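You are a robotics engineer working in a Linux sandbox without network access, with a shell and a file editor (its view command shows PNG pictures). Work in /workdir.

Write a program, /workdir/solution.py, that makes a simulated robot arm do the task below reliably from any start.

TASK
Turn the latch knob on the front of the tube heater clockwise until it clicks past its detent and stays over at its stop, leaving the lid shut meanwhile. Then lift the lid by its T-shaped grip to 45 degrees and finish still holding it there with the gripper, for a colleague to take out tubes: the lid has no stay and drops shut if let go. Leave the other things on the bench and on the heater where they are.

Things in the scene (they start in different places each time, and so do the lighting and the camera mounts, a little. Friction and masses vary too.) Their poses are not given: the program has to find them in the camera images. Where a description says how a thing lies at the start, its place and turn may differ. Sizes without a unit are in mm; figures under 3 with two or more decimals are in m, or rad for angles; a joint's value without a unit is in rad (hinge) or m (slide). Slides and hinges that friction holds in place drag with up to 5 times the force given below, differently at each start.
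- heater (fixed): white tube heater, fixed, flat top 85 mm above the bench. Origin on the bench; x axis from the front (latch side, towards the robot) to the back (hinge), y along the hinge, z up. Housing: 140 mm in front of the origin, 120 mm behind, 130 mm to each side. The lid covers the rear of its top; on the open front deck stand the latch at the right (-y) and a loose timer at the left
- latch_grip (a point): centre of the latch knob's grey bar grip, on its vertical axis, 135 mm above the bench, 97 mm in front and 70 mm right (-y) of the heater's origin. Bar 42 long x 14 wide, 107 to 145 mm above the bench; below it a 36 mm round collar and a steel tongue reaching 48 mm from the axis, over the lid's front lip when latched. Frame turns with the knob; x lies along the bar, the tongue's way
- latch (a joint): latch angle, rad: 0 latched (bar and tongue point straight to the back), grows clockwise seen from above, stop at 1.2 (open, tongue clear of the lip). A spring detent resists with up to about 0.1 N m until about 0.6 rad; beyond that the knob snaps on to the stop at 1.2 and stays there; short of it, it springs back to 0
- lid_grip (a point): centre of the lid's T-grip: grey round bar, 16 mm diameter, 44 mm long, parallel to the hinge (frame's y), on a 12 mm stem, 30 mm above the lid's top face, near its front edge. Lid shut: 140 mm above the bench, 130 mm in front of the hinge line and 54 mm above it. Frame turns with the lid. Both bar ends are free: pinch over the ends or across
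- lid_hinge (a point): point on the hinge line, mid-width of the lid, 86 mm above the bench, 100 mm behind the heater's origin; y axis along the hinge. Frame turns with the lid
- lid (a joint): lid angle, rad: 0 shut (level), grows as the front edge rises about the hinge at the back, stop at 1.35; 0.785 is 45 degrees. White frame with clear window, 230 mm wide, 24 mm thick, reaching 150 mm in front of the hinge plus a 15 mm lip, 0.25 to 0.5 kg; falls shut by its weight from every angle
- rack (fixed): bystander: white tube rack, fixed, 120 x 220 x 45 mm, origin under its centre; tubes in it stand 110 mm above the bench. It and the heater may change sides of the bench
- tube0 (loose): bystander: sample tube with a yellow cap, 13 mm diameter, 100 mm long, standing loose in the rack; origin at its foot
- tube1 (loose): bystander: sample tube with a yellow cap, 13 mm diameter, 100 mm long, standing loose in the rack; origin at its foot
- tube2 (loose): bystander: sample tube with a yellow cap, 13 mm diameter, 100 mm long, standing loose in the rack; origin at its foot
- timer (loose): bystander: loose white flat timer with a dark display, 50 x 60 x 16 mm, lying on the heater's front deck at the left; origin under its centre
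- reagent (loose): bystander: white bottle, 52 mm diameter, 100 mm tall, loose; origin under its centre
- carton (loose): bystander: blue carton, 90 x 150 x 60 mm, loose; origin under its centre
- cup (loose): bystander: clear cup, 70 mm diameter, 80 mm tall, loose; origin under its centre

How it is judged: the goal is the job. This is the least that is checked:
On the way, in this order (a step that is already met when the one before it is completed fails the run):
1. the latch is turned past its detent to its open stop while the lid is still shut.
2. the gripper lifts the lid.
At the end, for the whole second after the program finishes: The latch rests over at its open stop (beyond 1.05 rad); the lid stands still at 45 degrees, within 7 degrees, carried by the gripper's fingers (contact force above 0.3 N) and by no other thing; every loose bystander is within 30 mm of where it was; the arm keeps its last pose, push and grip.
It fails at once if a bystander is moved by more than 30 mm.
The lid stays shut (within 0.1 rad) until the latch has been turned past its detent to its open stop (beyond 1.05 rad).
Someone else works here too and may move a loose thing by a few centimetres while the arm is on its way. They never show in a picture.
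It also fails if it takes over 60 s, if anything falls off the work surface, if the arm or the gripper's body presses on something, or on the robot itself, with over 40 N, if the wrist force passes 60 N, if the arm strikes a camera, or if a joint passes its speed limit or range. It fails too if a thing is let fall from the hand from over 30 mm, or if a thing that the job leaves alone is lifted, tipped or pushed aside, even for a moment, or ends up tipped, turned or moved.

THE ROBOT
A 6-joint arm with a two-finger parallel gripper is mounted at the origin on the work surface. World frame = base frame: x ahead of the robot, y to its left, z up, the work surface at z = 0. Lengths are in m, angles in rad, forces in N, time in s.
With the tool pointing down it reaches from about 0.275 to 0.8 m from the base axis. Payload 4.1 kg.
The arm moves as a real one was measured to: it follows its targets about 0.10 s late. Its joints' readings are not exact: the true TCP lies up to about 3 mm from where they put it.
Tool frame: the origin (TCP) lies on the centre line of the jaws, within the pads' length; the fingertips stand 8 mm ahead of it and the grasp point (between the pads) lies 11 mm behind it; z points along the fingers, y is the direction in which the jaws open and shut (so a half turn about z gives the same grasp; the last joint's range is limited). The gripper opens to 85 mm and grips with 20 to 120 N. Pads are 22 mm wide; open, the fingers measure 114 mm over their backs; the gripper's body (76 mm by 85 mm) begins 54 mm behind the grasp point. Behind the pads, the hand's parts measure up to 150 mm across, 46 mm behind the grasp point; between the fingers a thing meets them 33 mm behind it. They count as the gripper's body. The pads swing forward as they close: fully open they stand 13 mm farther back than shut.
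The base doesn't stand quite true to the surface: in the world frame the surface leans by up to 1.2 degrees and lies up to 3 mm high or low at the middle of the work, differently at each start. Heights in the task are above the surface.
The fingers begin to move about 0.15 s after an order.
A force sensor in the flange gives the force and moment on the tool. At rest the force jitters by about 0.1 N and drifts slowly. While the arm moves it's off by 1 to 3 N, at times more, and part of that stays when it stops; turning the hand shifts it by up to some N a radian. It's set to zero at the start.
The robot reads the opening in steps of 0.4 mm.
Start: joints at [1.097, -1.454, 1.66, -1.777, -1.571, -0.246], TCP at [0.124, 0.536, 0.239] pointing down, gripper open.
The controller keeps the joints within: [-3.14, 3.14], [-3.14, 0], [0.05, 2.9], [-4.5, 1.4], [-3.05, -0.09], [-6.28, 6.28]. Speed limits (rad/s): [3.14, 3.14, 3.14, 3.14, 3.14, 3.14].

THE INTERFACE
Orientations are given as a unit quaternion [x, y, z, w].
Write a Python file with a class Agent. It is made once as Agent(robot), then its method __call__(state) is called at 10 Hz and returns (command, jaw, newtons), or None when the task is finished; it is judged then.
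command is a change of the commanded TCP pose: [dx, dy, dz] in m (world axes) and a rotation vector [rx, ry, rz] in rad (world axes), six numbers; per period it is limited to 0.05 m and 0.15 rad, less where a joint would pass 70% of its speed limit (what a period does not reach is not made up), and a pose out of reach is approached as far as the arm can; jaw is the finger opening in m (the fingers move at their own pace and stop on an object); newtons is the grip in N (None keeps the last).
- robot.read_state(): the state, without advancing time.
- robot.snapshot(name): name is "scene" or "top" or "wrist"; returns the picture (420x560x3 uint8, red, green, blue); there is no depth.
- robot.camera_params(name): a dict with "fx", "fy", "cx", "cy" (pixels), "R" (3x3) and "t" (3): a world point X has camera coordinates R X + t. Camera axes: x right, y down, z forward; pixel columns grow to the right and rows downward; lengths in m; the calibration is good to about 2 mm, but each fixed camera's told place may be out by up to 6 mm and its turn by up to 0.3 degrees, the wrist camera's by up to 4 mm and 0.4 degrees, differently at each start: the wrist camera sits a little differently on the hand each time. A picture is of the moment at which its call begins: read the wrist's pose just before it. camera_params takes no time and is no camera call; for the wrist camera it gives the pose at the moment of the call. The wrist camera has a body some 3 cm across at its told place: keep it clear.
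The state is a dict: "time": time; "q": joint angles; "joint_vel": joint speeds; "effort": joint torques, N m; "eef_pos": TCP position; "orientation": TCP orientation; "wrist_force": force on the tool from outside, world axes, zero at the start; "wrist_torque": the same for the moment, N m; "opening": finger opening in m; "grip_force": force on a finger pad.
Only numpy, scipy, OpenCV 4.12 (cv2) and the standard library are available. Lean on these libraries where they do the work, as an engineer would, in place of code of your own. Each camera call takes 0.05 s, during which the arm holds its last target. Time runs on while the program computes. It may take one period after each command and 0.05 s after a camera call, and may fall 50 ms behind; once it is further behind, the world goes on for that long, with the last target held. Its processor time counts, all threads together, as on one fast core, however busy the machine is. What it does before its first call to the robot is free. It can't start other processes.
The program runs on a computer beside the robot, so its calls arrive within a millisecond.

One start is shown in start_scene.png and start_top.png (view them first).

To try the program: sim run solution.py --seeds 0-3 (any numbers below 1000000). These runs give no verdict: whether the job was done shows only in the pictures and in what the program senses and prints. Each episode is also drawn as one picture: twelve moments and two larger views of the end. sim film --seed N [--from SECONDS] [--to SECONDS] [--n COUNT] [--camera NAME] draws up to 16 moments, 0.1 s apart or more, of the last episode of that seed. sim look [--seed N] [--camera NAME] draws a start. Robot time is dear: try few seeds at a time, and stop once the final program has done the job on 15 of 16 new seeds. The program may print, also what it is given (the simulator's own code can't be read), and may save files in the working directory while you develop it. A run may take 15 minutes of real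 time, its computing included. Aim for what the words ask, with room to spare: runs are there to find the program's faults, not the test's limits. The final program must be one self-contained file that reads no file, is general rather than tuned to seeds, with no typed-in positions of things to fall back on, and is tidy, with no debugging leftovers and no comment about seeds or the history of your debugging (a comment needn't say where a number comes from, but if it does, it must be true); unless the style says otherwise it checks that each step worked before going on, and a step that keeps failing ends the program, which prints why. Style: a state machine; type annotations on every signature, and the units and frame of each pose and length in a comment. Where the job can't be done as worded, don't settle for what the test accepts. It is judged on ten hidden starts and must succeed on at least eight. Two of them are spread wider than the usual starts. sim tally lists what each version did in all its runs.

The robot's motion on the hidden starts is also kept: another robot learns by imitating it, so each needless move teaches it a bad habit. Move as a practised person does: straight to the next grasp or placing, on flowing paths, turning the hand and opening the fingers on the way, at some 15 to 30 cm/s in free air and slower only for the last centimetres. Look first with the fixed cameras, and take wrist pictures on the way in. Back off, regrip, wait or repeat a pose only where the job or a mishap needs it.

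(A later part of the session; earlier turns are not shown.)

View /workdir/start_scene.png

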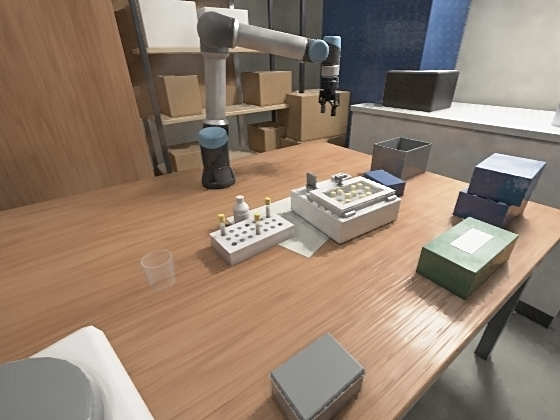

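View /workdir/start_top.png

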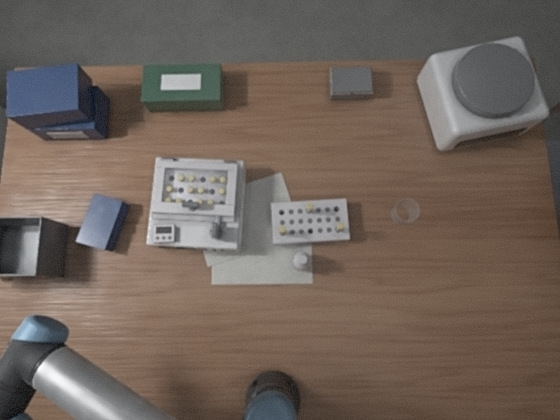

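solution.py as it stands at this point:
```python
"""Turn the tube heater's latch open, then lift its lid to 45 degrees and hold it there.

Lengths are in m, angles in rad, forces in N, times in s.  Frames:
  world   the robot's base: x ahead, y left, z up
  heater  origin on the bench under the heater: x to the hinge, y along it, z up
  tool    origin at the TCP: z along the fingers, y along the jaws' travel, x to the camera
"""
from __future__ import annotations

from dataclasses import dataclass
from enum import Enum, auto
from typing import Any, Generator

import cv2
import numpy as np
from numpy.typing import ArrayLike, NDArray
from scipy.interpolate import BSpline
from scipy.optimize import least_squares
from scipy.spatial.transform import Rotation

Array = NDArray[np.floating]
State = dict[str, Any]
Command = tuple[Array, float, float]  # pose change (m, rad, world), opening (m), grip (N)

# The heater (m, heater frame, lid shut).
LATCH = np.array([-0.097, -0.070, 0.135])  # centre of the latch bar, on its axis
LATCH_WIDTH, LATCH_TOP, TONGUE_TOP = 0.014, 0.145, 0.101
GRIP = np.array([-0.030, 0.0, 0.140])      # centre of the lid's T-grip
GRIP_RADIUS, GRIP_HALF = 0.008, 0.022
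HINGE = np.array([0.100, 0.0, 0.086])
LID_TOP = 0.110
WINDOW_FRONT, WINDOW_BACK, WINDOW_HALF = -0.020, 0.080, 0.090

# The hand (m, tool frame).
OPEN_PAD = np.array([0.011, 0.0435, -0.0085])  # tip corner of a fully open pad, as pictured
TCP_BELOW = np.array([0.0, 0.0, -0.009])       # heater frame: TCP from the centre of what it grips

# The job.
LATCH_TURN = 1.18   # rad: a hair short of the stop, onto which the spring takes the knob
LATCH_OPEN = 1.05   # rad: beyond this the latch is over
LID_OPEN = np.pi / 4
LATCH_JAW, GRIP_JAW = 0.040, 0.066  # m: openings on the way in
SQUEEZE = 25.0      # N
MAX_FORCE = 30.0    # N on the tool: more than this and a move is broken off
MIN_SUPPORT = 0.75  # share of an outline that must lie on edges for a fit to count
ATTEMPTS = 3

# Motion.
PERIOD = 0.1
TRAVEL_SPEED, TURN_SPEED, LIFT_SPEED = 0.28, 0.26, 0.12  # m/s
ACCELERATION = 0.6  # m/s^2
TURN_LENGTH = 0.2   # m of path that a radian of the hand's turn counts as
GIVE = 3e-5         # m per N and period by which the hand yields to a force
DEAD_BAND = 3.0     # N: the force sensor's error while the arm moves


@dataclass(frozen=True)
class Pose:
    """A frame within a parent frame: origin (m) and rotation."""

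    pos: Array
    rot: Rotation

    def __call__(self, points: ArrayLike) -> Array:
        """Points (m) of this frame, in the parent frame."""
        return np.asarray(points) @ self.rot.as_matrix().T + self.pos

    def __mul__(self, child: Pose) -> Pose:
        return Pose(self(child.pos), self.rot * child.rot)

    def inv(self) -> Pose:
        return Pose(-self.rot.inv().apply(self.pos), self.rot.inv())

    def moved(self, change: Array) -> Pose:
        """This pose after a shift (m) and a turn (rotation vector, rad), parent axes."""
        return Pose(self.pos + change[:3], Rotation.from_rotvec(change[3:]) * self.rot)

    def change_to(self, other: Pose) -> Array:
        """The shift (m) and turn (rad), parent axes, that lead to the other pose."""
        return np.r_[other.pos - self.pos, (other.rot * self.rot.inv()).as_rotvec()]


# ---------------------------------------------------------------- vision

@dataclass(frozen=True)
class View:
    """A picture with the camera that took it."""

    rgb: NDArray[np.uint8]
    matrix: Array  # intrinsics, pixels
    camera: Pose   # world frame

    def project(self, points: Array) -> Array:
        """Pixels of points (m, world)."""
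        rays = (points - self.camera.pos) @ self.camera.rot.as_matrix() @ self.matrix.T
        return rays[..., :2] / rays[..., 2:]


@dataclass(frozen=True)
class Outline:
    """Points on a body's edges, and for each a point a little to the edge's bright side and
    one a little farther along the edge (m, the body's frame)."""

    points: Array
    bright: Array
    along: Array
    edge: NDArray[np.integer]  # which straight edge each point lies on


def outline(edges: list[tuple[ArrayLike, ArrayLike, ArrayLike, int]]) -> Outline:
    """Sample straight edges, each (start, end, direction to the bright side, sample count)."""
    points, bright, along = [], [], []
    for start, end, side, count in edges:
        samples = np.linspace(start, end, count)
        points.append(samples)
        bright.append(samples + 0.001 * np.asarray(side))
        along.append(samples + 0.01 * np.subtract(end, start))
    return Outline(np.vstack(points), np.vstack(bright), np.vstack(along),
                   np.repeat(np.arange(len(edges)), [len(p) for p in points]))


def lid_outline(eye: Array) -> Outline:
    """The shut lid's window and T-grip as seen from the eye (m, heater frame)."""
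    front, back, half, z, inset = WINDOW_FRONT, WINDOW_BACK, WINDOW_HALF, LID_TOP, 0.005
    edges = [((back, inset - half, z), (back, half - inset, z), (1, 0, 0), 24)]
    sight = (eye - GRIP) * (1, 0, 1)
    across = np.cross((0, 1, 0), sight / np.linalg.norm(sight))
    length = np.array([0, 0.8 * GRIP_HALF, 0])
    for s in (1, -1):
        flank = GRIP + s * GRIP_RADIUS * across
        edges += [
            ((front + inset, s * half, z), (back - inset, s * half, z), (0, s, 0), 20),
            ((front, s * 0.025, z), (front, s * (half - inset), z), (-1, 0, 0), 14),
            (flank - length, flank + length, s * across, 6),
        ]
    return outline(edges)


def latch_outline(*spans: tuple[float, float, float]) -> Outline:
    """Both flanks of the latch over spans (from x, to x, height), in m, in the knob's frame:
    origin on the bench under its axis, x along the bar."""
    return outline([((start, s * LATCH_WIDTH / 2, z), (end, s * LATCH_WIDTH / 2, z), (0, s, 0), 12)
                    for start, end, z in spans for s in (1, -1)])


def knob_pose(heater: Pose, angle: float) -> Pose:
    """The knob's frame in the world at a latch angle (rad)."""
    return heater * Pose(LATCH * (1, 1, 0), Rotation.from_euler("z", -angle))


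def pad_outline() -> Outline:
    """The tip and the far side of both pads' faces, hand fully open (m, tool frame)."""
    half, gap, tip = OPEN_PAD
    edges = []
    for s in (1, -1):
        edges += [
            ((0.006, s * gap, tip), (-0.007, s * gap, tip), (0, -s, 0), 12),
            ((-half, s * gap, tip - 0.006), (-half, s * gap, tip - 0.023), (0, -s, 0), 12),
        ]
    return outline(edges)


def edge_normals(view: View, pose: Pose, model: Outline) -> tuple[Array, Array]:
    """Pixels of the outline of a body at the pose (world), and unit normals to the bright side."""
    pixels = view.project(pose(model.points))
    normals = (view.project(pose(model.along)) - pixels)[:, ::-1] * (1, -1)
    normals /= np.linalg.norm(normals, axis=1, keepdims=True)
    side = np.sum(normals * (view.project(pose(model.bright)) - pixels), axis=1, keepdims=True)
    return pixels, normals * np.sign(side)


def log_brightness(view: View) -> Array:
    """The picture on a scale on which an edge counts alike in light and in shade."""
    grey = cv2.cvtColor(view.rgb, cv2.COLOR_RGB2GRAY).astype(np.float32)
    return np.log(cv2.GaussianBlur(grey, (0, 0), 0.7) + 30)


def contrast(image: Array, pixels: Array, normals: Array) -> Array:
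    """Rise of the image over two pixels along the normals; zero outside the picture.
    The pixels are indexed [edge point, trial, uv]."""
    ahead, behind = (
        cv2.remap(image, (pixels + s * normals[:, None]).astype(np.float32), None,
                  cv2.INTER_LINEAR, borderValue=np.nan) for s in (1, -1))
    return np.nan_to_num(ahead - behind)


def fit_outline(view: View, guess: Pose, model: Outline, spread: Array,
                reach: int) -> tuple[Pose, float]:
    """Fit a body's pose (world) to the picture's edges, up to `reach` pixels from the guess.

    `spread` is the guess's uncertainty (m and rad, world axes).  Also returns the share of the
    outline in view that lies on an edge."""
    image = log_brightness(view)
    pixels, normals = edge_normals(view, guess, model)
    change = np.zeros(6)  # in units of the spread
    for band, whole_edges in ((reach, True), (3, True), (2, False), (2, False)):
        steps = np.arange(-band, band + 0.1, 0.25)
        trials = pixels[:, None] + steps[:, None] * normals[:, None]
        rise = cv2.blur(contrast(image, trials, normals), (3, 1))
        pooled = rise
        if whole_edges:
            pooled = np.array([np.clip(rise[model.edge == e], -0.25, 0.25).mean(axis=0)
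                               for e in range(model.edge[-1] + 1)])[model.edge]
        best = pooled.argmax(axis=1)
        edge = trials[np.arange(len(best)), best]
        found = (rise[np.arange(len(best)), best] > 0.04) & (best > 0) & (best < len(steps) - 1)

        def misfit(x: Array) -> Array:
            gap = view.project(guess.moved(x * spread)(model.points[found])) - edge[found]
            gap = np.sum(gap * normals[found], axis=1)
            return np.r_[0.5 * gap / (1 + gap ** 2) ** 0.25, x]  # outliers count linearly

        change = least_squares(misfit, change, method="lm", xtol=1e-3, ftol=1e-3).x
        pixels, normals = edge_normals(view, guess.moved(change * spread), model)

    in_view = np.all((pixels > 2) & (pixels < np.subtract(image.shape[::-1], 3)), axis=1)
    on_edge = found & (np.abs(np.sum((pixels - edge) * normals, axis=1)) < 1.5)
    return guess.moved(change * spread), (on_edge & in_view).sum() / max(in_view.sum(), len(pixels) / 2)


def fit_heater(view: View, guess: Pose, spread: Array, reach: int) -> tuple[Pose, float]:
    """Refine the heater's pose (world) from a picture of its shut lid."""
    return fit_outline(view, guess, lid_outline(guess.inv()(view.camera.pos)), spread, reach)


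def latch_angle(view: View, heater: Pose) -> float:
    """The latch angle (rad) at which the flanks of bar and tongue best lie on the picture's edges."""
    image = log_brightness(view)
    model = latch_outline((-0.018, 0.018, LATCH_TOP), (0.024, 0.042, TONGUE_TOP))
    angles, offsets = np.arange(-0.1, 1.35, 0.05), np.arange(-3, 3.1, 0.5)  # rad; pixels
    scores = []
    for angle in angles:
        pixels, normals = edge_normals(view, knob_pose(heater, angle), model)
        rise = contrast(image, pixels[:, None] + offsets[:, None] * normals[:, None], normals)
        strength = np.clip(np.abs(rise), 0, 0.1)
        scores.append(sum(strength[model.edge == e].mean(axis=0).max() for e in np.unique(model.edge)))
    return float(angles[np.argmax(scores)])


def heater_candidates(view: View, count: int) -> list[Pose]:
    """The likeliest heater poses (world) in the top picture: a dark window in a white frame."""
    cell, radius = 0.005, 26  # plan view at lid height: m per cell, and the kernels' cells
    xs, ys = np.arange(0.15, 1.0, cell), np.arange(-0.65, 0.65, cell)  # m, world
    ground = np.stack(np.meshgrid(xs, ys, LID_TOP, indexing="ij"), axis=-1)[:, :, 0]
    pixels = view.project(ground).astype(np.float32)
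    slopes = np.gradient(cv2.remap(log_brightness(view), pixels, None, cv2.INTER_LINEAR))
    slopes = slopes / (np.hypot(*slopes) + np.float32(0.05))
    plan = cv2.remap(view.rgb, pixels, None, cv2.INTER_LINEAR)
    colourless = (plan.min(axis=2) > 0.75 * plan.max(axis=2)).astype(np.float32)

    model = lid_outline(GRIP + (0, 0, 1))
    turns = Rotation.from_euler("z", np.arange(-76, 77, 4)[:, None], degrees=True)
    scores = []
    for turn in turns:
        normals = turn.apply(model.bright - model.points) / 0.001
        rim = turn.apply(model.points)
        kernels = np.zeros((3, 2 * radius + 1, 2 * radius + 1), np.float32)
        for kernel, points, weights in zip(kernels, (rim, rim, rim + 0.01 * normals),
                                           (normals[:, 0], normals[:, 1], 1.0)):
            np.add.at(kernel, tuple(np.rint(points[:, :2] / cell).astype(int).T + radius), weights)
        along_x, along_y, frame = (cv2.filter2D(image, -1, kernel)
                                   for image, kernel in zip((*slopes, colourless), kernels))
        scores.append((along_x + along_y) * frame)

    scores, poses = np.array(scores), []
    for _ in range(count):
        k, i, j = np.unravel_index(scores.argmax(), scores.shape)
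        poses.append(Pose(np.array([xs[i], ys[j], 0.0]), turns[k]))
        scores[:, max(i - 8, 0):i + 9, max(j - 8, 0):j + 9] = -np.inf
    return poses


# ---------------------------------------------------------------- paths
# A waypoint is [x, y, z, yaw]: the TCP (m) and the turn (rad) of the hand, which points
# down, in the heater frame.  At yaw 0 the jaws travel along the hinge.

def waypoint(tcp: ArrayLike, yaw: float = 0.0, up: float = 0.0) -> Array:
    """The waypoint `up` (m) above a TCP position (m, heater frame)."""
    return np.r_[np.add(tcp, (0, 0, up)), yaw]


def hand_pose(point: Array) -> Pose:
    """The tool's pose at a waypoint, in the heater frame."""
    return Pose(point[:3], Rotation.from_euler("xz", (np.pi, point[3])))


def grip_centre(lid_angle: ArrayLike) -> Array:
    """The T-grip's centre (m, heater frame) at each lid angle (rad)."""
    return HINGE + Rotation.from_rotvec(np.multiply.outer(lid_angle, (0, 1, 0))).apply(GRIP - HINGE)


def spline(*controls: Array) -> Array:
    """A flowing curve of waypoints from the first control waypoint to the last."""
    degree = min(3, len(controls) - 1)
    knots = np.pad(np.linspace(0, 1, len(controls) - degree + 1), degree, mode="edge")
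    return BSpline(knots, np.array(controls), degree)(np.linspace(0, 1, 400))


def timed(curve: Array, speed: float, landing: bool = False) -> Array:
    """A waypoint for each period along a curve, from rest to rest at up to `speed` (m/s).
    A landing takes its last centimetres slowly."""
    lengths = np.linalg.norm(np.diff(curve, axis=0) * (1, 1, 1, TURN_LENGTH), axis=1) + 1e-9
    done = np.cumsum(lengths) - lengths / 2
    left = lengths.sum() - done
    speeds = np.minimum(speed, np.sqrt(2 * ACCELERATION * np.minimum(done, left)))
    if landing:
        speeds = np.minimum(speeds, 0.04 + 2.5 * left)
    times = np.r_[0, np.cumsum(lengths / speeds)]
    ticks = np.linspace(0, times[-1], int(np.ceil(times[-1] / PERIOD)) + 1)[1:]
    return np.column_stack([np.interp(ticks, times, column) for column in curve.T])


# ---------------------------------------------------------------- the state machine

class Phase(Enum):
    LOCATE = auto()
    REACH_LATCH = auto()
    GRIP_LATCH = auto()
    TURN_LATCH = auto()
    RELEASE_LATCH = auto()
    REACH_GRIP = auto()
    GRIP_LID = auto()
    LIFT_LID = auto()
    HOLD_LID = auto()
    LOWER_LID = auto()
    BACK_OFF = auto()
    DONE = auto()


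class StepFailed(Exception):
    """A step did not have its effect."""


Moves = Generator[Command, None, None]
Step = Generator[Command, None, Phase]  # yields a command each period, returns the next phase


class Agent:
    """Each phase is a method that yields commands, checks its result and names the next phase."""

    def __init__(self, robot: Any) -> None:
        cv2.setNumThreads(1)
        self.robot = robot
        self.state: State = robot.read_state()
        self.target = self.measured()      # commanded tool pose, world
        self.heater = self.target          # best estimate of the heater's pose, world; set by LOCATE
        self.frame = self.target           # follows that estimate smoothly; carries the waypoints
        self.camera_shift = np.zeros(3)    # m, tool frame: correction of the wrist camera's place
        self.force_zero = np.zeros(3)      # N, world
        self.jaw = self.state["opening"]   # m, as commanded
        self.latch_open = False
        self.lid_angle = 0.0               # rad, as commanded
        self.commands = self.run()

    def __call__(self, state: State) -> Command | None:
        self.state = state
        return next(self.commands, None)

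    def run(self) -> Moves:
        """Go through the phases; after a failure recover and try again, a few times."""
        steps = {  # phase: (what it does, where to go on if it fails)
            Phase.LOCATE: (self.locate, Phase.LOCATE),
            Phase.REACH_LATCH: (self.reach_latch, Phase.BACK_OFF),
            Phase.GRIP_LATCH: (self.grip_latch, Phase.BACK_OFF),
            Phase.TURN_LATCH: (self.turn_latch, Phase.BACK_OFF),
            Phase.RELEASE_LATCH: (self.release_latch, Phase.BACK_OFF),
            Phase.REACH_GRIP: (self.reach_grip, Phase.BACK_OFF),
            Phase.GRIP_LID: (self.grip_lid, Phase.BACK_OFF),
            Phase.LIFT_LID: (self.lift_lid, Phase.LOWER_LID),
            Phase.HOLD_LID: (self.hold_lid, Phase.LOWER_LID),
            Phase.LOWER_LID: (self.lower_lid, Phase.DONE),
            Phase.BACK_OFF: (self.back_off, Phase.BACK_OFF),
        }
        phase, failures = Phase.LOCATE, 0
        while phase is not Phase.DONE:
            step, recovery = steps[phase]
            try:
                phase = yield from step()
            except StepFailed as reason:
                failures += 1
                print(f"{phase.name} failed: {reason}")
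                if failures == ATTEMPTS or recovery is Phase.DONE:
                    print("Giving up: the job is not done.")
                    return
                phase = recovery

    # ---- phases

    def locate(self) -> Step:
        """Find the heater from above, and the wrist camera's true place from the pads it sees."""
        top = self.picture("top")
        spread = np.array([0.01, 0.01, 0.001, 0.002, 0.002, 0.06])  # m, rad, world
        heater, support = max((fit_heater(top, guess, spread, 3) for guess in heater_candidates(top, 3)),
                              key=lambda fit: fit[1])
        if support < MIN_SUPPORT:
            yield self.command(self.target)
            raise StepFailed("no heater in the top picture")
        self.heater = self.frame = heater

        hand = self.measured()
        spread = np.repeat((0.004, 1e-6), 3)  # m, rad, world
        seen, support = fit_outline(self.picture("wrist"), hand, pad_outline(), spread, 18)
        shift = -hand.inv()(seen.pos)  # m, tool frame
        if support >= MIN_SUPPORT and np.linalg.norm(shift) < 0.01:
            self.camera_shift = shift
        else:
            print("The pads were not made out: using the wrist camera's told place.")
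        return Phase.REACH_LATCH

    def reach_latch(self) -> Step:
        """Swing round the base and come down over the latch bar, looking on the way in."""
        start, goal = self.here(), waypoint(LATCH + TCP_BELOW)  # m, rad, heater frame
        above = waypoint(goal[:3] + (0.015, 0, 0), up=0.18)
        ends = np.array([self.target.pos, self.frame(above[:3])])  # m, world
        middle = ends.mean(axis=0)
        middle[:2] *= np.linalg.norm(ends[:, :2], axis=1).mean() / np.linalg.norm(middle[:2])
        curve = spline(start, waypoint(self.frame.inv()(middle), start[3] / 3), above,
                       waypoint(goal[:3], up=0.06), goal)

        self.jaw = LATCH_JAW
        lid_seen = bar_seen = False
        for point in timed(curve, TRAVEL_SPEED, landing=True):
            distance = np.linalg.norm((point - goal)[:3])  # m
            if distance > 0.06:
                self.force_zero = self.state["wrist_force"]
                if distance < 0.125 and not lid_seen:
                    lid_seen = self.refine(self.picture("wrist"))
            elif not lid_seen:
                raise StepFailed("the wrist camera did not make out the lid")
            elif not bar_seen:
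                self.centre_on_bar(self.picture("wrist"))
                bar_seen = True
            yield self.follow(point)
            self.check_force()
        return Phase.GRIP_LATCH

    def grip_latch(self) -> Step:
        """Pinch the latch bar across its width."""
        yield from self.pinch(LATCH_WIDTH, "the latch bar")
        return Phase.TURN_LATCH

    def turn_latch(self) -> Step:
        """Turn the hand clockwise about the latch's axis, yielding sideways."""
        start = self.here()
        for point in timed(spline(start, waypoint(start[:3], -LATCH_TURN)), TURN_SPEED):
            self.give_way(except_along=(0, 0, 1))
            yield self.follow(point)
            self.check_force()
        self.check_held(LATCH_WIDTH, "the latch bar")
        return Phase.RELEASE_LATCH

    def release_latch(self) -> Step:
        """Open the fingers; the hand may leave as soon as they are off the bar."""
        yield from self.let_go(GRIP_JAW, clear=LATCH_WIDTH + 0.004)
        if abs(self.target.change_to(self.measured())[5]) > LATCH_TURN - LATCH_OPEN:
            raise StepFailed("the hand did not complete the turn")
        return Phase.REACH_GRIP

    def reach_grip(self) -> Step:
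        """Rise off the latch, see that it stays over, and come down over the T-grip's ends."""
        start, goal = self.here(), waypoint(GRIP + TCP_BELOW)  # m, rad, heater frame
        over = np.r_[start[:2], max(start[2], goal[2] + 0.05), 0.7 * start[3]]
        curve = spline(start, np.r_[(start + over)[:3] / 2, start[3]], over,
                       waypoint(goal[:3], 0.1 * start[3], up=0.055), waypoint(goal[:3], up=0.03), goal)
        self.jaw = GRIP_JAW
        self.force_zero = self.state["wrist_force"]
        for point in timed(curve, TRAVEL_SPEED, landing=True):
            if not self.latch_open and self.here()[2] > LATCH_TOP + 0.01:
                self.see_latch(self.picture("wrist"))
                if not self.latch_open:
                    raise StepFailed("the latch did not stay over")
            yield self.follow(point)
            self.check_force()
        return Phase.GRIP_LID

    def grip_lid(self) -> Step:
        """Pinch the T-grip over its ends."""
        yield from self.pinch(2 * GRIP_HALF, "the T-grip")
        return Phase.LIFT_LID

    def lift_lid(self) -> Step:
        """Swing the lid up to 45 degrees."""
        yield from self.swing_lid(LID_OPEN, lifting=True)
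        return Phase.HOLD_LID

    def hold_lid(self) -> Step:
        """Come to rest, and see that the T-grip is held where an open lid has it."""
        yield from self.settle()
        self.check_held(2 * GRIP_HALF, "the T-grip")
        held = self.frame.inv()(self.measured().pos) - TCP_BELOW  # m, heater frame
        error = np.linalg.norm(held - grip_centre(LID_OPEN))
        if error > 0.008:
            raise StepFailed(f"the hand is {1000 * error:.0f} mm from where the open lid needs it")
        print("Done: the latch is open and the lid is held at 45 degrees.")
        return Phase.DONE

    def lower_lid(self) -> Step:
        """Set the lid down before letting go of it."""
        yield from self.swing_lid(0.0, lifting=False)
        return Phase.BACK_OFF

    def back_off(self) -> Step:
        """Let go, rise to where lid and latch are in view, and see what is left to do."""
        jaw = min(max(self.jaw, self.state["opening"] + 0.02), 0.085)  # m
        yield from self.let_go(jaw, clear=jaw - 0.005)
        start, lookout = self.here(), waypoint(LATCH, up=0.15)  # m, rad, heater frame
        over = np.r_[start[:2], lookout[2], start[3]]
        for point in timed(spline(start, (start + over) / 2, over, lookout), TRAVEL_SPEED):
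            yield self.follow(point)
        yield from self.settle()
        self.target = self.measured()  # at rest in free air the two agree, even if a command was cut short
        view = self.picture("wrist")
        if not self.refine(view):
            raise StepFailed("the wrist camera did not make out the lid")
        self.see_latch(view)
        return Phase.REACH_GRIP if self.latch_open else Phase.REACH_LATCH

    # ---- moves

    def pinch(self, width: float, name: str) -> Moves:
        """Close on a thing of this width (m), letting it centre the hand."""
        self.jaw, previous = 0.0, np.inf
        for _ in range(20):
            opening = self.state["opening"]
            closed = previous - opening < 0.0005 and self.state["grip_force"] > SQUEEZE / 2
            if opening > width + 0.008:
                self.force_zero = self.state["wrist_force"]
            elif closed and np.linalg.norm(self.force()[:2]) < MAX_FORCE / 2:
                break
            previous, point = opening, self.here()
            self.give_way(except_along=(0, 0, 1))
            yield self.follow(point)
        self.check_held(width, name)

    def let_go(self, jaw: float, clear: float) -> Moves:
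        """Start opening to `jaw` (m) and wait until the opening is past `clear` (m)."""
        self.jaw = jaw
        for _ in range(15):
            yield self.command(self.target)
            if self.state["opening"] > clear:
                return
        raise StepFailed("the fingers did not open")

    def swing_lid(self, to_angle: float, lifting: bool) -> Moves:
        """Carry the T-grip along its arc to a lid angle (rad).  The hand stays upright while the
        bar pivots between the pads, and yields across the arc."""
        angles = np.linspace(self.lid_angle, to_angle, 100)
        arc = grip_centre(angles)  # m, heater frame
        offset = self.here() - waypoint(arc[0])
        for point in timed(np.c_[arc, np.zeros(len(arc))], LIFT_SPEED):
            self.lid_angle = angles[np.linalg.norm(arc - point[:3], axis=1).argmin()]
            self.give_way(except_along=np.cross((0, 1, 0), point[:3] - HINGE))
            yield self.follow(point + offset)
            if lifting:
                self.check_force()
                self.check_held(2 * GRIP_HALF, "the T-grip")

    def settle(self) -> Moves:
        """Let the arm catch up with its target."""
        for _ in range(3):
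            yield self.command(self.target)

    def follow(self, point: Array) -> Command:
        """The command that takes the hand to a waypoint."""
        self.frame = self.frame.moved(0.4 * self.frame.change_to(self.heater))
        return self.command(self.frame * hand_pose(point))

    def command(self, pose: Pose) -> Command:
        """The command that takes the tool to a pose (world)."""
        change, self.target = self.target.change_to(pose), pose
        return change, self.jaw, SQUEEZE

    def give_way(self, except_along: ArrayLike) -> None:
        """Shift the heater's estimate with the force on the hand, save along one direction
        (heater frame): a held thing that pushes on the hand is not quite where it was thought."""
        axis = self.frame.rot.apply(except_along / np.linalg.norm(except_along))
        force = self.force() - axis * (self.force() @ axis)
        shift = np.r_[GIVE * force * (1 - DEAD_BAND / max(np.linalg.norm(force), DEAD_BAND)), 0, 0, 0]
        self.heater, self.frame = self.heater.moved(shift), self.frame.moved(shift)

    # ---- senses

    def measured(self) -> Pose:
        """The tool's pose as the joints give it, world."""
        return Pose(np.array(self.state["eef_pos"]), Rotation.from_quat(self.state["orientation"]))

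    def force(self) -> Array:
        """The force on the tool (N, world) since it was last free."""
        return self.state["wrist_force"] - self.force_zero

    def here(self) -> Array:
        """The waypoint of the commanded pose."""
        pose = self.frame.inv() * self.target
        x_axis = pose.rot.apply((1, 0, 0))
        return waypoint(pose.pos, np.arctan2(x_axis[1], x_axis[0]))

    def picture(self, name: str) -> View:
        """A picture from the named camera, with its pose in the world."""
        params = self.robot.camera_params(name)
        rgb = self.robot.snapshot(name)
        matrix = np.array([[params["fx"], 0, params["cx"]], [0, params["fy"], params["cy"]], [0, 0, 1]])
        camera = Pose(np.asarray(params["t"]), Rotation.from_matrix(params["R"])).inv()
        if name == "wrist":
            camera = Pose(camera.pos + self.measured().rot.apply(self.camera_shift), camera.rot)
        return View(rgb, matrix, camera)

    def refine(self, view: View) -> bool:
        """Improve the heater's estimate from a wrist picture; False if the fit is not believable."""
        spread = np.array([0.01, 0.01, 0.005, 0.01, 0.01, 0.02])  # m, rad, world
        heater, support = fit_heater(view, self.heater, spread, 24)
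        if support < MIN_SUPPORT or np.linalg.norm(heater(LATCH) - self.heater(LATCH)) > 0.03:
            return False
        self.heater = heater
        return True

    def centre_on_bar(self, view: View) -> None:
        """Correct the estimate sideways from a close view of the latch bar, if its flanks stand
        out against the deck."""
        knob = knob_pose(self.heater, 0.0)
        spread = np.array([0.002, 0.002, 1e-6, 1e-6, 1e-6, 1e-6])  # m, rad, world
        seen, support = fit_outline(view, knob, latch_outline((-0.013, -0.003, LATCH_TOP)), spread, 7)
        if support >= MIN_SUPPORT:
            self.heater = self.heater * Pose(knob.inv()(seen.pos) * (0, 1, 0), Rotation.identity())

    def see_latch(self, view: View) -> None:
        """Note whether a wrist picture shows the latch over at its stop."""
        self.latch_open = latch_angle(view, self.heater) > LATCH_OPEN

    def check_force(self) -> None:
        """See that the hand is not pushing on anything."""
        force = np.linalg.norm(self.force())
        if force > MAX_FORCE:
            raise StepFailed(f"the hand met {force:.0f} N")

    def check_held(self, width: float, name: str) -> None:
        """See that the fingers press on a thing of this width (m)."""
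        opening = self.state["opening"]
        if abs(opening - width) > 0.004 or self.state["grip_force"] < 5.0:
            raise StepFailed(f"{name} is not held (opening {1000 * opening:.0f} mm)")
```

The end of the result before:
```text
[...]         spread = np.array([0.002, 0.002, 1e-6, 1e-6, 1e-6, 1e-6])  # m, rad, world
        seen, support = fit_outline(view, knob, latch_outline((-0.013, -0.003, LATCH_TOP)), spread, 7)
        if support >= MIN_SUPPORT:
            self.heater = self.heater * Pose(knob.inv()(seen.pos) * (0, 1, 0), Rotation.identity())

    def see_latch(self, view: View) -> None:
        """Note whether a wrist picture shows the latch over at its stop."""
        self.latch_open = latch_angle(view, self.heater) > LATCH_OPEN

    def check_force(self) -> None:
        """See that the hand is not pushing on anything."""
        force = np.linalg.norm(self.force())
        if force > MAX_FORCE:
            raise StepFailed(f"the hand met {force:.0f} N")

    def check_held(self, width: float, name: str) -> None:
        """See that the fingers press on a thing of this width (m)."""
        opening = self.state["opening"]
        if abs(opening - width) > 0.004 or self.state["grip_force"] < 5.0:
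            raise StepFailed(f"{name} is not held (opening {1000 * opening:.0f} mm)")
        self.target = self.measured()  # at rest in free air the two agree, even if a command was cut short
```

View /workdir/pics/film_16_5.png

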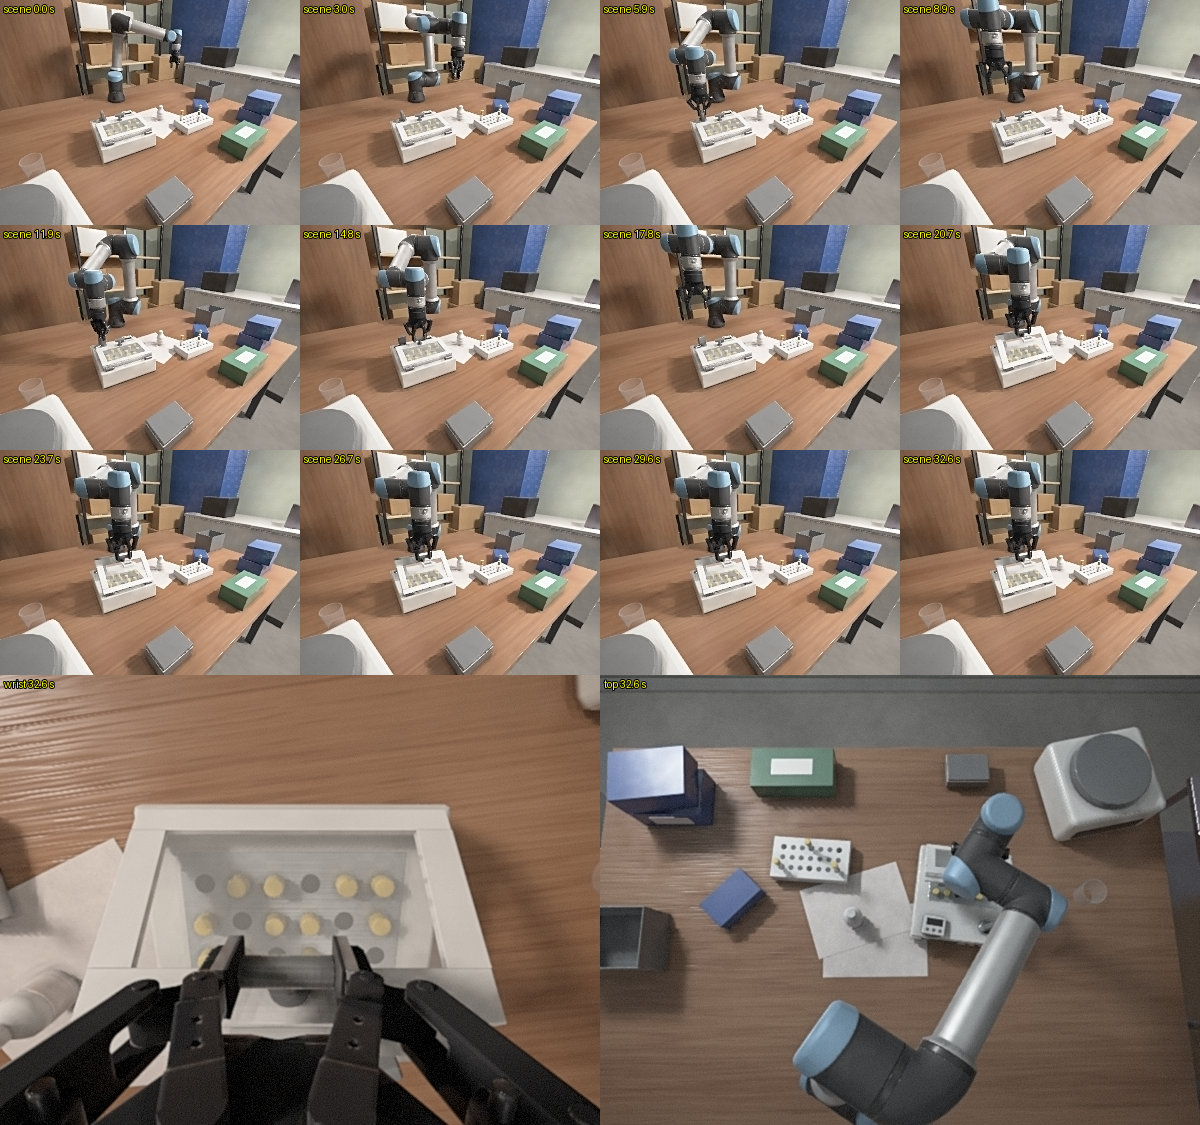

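```bash
cd /workdir; python3 - <<'E'
s=open('solution.py').read()
def rep(a,b):
    global s
    assert s.count(a)==1,(a,s.count(a)); s=s.replace(a,b)
rep('''# The hand (m, tool frame).
OPEN_PAD = np.array([0.011, 0.0435, -0.0085])  # tip corner of a fully open pad, as pictured
TCP_BELOW = np.array([0.0, 0.0, -0.009])       # heater frame: TCP from the centre of what it grips
''','''# The hand.
OPEN_PAD = np.array([0.011, 0.0435, -0.0085])  # m, tool frame: tip corner of an open pad in pictures
TCP_BELOW = np.array([0.0, 0.0, -0.009])       # m, heater frame: TCP from the centre of what it grips
''')
rep("  # at rest in free air the two agree, even if a command was cut short","  # in case the controller cut a command short")
rep("ATTEMPTS = 3\n","ATTEMPTS = 3        # the program ends at this many failed steps\n")
rep("PERIOD = 0.1\n","PERIOD = 0.1        # s\n")
open('solution.py','w').write(s)
E
sim run solution.py --seeds 2000-2003
```

```text
seed 2000: ran (12.29 s, 0.34 s of it while the program computed)
  peaks (forces smoothed over 0.04 s; joint_speed as a share of its limit): {'wrist_N': 9.48, 'joint_speed': 0.39}
  printed:
    Done: the latch is open and the lid is held at 45 degrees.
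seed 2001: ran (12.29 s, 0.34 s of it while the program computed)
  peaks (forces smoothed over 0.04 s; joint_speed as a share of its limit): {'wrist_N': 17.87, 'joint_speed': 0.39}
  printed:
    Done: the latch is open and the lid is held at 45 degrees.
seed 2002: ran (12.28 s, 0.33 s of it while the program computed)
  peaks (forces smoothed over 0.04 s; joint_speed as a share of its limit): {'wrist_N': 8.04, 'joint_speed': 0.39}
  printed:
    Done: the latch is open and the lid is held at 45 degrees.
seed 2003: ran (12.4 s, 0.35 s of it while the program computed)
  peaks (forces smoothed over 0.04 s; joint_speed as a share of its limit): {'wrist_N': 17.59, 'joint_speed': 0.39}
  printed:
    Done: the latch is open and the lid is held at 45 degrees.
seed 2000 drawn, picture: /workdir/pics/film_20_2000.png
seed 2001 drawn, picture: /workdir/pics/film_20_2001.png
seed 2002 drawn, picture: /workdir/pics/film_20_2002.png
seed 2003 drawn, picture: /workdir/pics/film_20_2003.png
4 run
```

```bash
cd /workdir; sim run solution.py --seeds 2004-2009 | grep -v drawn
```

View /workdir/pics/film_20_2001.png

```text
seed 2004: ran (12.4 s, 0.35 s of it while the program computed)
  peaks (forces smoothed over 0.04 s; joint_speed as a share of its limit): {'wrist_N': 13.1, 'joint_speed': 0.39}
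  printed:
    Done: the latch is open and the lid is held at 45 degrees.
seed 2005: ran (11.02 s, 0.38 s of it while the program computed)
  peaks (forces smoothed over 0.04 s; joint_speed as a share of its limit): {'wrist_N': 12.19, 'joint_speed': 0.39}
  printed:
    Done: the latch is open and the lid is held at 45 degrees.
seed 2006: ran (11.02 s, 0.38 s of it while the program computed)
  peaks (forces smoothed over 0.04 s; joint_speed as a share of its limit): {'wrist_N': 7.51, 'joint_speed': 0.39}
  printed:
    Done: the latch is open and the lid is held at 45 degrees.
seed 2007: ran (12.21 s, 0.36 s of it while the program computed)
  peaks (forces smoothed over 0.04 s; joint_speed as a share of its limit): {'wrist_N': 12.96, 'joint_speed': 0.39}
  printed:
    Done: the latch is open and the lid is held at 45 degrees.
seed 2008: ran (12.08 s, 0.33 s of it while the program computed)
  peaks (forces smoothed over 0.04 s; joint_speed as a share of its limit): {'wrist_N': 11.6, 'joint_speed': 0.39}
  printed:
    Done: the latch is open and the lid is held at 45 degrees.
seed 2009: ran (10.88 s, 0.33 s of it while the program computed)
  peaks (forces smoothed over 0.04 s; joint_speed as a share of its limit): {'wrist_N': 7.83, 'joint_speed': 0.39}
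  printed:
    Done: the latch is open and the lid is held at 45 degrees.
6 run
```

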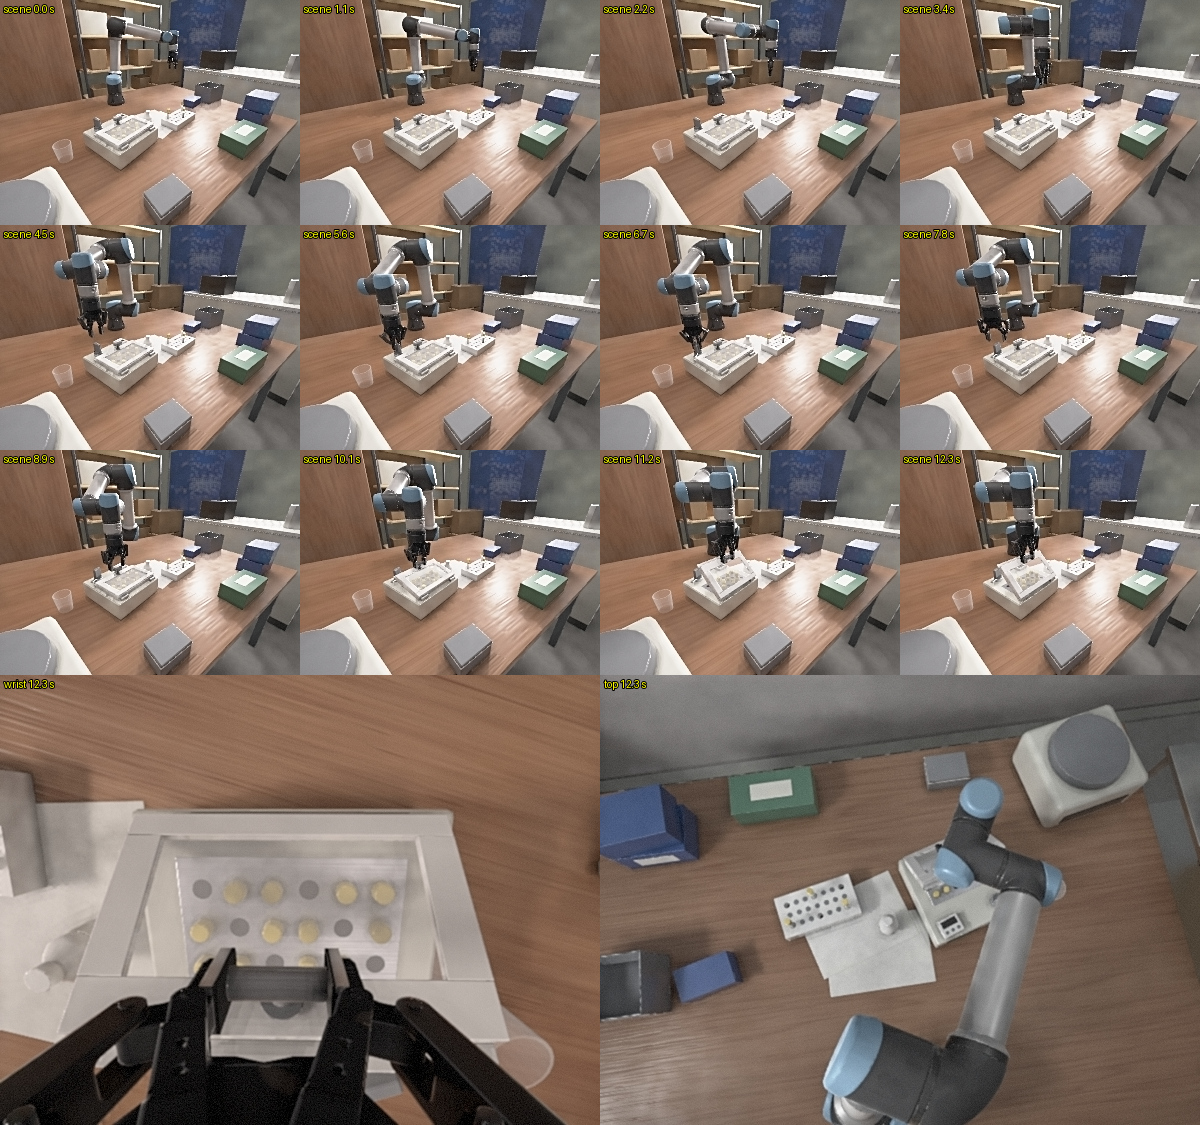

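```bash
cd /workdir; sim run solution.py --seeds 2010-2015 | grep -v drawn; sim tally | tail -4
cat > dev/fin.py <<'E'
import sys; sys.path.insert(0,'.')
from solution import *
import glob,pickle
L=pickle.load(open('data/run_598_194.pkl','rb')); w=L['views'][-2]; H=Pose(w[6],Rotation.from_quat(w[7])); cam=Pose(w[4],Rotation.from_quat(w[5]))
lid=H*Pose(HINGE,Rotation.from_euler('y',LID_OPEN))*Pose(-HINGE,Rotation.identity()); o=[]
for f in sorted(glob.glob('pics/film_*_20[01]?.png'),key=lambda f:f[-8:]):
    F=cv2.imread(f)[...,::-1]; im=cv2.resize(F[675:,:600],(560,420),interpolation=cv2.INTER_AREA); v=View(im,w[3],cam); g=log_brightness(v); N=[]; im=im.copy()
    for yy in (.115,-.115):
        m=outline([((-.035,yy,.11),(.095,yy,.11),(0,np.sign(yy),0),80)]); p,n=edge_normals(v,lid,m)
        u=np.linalg.norm(p-p[0],axis=1);u/=u[-1]; G=np.mgrid[-16:16:.25,-10:10:.25].reshape(2,-1)
        off=(1-u)[:,None]*G[0]+u[:,None]*G[1]; r=np.clip(abs(contrast(g,p[:,None]+off[...,None]*n[:,None],n)),0,.4).mean(0); e=p+off[:,r.argmax(),None]*n
        for x in e[::3]: cv2.circle(im,tuple(np.rint(x).astype(int)),1,(255,0,0),-1)
        N.append(np.cross(*(np.c_[e[[0,-1]],[1,1]]@np.linalg.inv(v.matrix).T)))
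    d=H.rot.inv().apply(cam.rot.apply(np.cross(*N))); print(f[-8:-4],'%.1f'%np.degrees(np.arctan(-d[2]/d[0])),end='; ')
    o.append(np.hstack([cv2.resize(im[90:390,40:520],(352,220)),cv2.resize(F[530:630,960:1130],(374,220),interpolation=cv2.INTER_CUBIC)]))
o+=[o[0]*0]*2
cv2.imwrite('m.png',np.vstack([np.hstack(o[i:i+3]) for i in range(0,18,3)])[...,::-1])
E
python3 dev/fin.py
```

View /workdir/m.png

```text
seed 2010: ran (11.0 s, 0.35 s of it while the program computed)
  peaks (forces smoothed over 0.04 s; joint_speed as a share of its limit): {'wrist_N': 28.93, 'joint_speed': 0.38}
  printed:
    Done: the latch is open and the lid is held at 45 degrees.
seed 2011: ran (12.19 s, 0.34 s of it while the program computed)
  peaks (forces smoothed over 0.04 s; joint_speed as a share of its limit): {'wrist_N': 12.93, 'joint_speed': 0.39}
  printed:
    Done: the latch is open and the lid is held at 45 degrees.
seed 2012: ran (11.12 s, 0.37 s of it while the program computed)
  peaks (forces smoothed over 0.04 s; joint_speed as a share of its limit): {'wrist_N': 25.56, 'joint_speed': 0.38}
  printed:
    Done: the latch is open and the lid is held at 45 degrees.
seed 2013: ran (12.32 s, 0.37 s of it while the program computed)
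  peaks (forces smoothed over 0.04 s; joint_speed as a share of its limit): {'wrist_N': 11.74, 'joint_speed': 0.39}
  printed:
    Done: the latch is open and the lid is held at 45 degrees.
seed 2014: ran (11.0 s, 0.35 s of it while the program computed)
  peaks (forces smoothed over 0.04 s; joint_speed as a share of its limit): {'wrist_N': 10.59, 'joint_speed': 0.38}
  printed:
    Done: the latch is open and the lid is held at 45 degrees.
seed 2015: ran (12.3 s, 0.35 s of it while the program computed)
  peaks (forces smoothed over 0.04 s; joint_speed as a share of its limit): {'wrist_N': 13.92, 'joint_speed': 0.39}
  printed:
    Done: the latch is open and the lid is held at 45 degrees.
6 run
version 4, dev/run.py: 2 runs, on seeds 0-1; peak wrist force 32 N, highest fall 0 mm, largest shift of a thing to be left alone 0 mm
version 5, dev/run.py: 4 runs, on seeds 0,2-4; peak wrist force 16 N, highest fall 0 mm, largest shift of a thing to be left alone 0 mm
version 6, dev/runf.py: 2 runs, on seeds 5-6; peak wrist force 23 N, highest fall 0 mm, largest shift of a thing to be left alone 0 mm
version 7, solution.py as it stands: 16 runs, on seeds 2000-2015; peak wrist force 29 N, highest fall 0 mm, largest shift of a thing to be left alone 0 mm
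2000 44.3; 2001 45.9; 2002 44.7; 2003 44.3; 2004 44.6; 2005 43.7; 2006 44.5; 2007 44.6; 2008 44.5; 2009 45.5; 2010 43.6; 2011 45.1; 2012 43.6; 2013 44.8; 2014 44.2; 2015 45.0;
```

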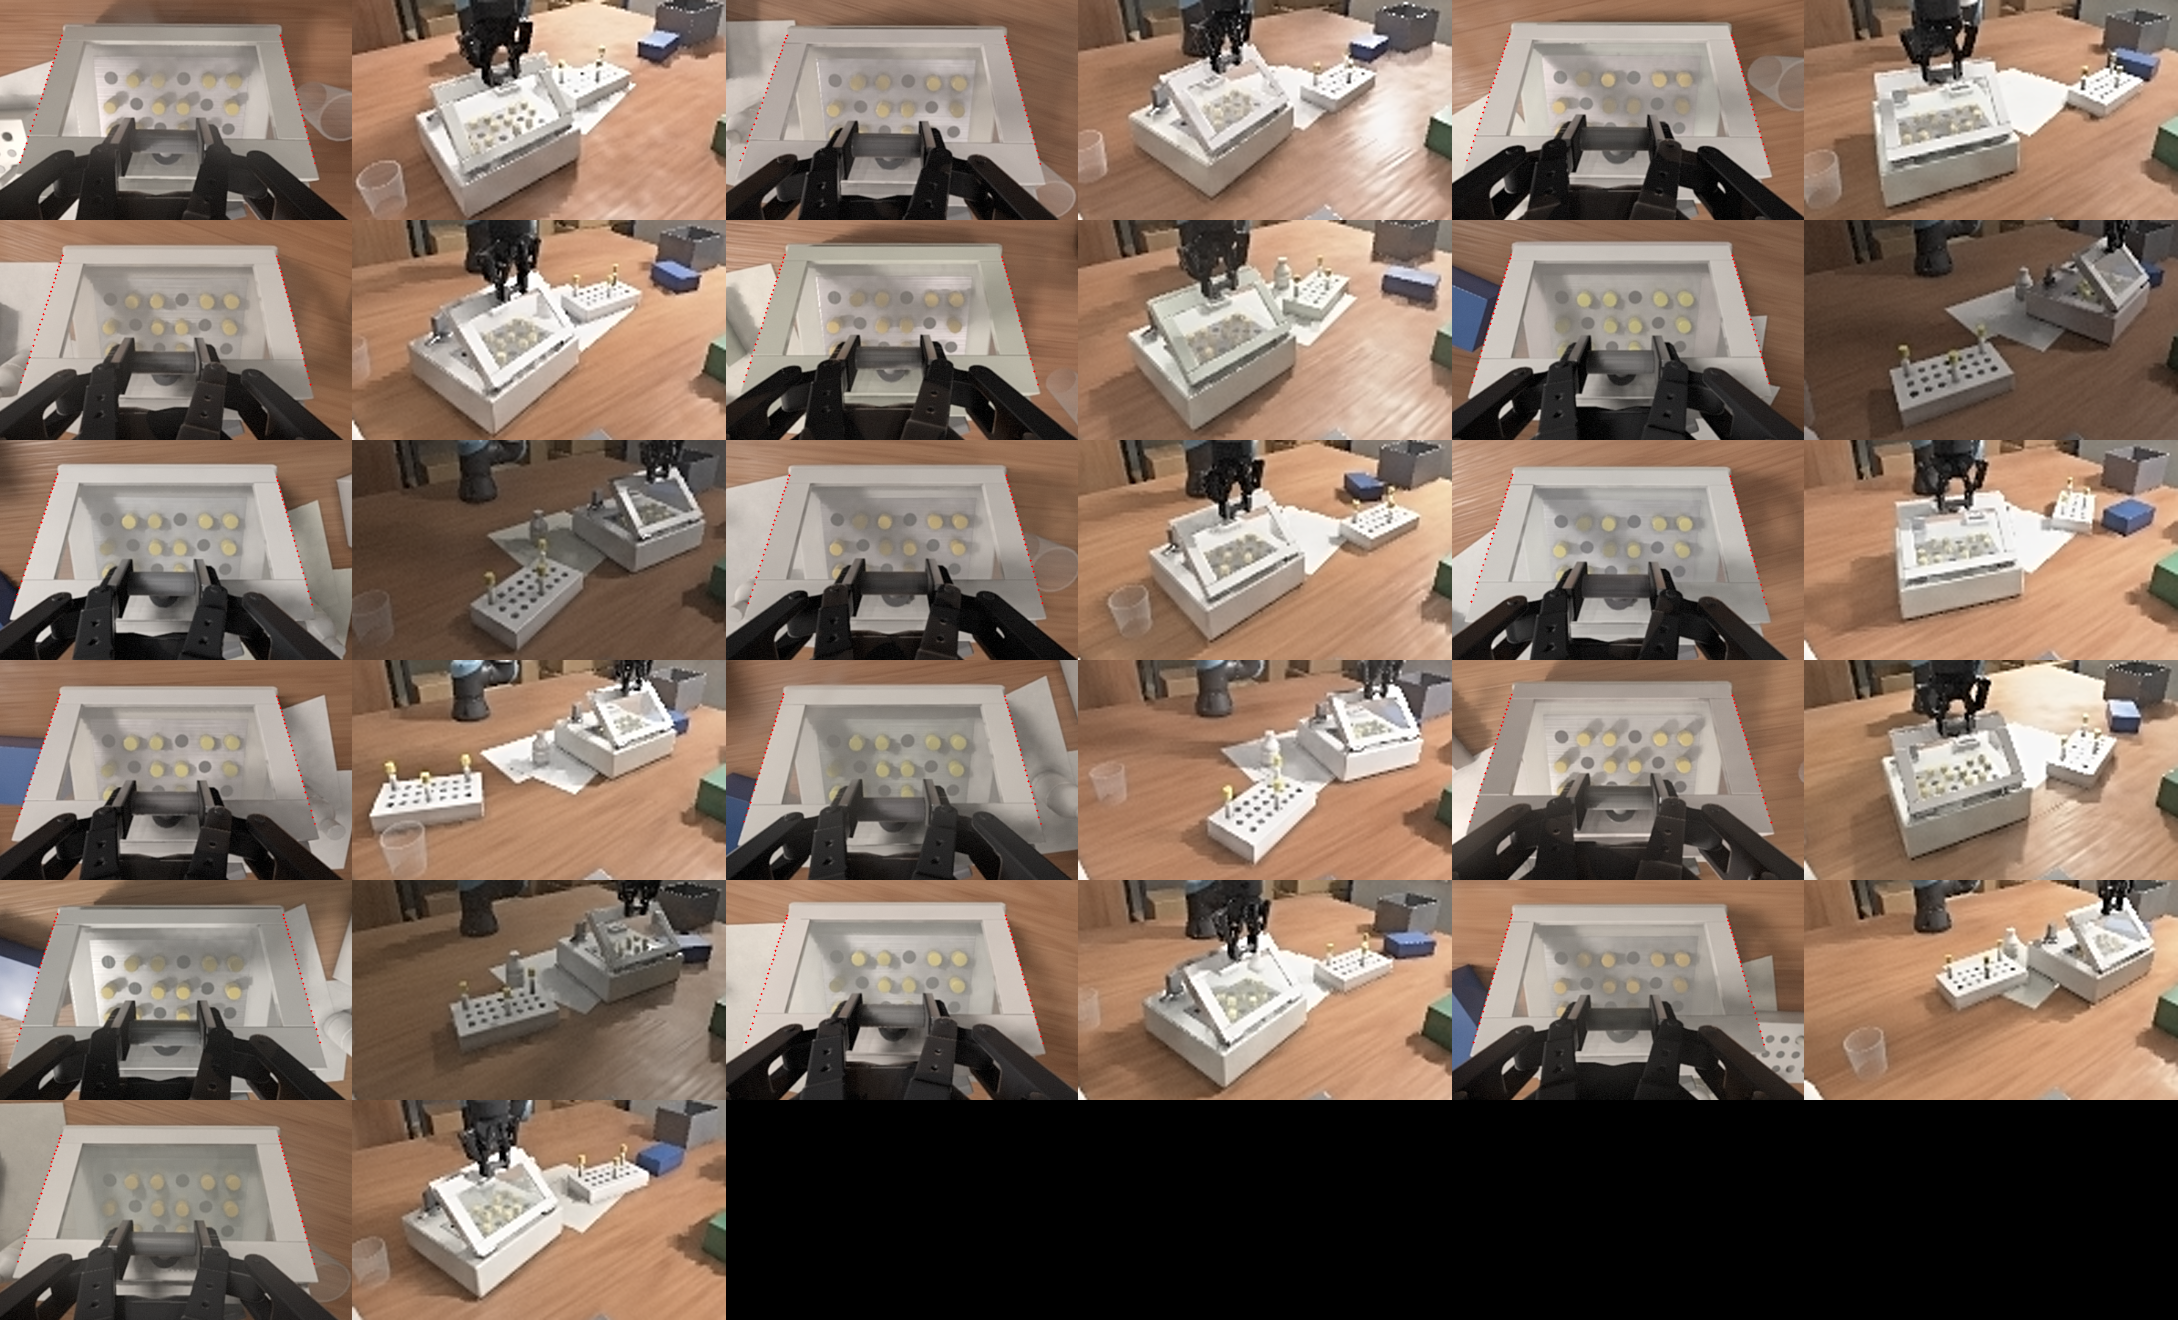

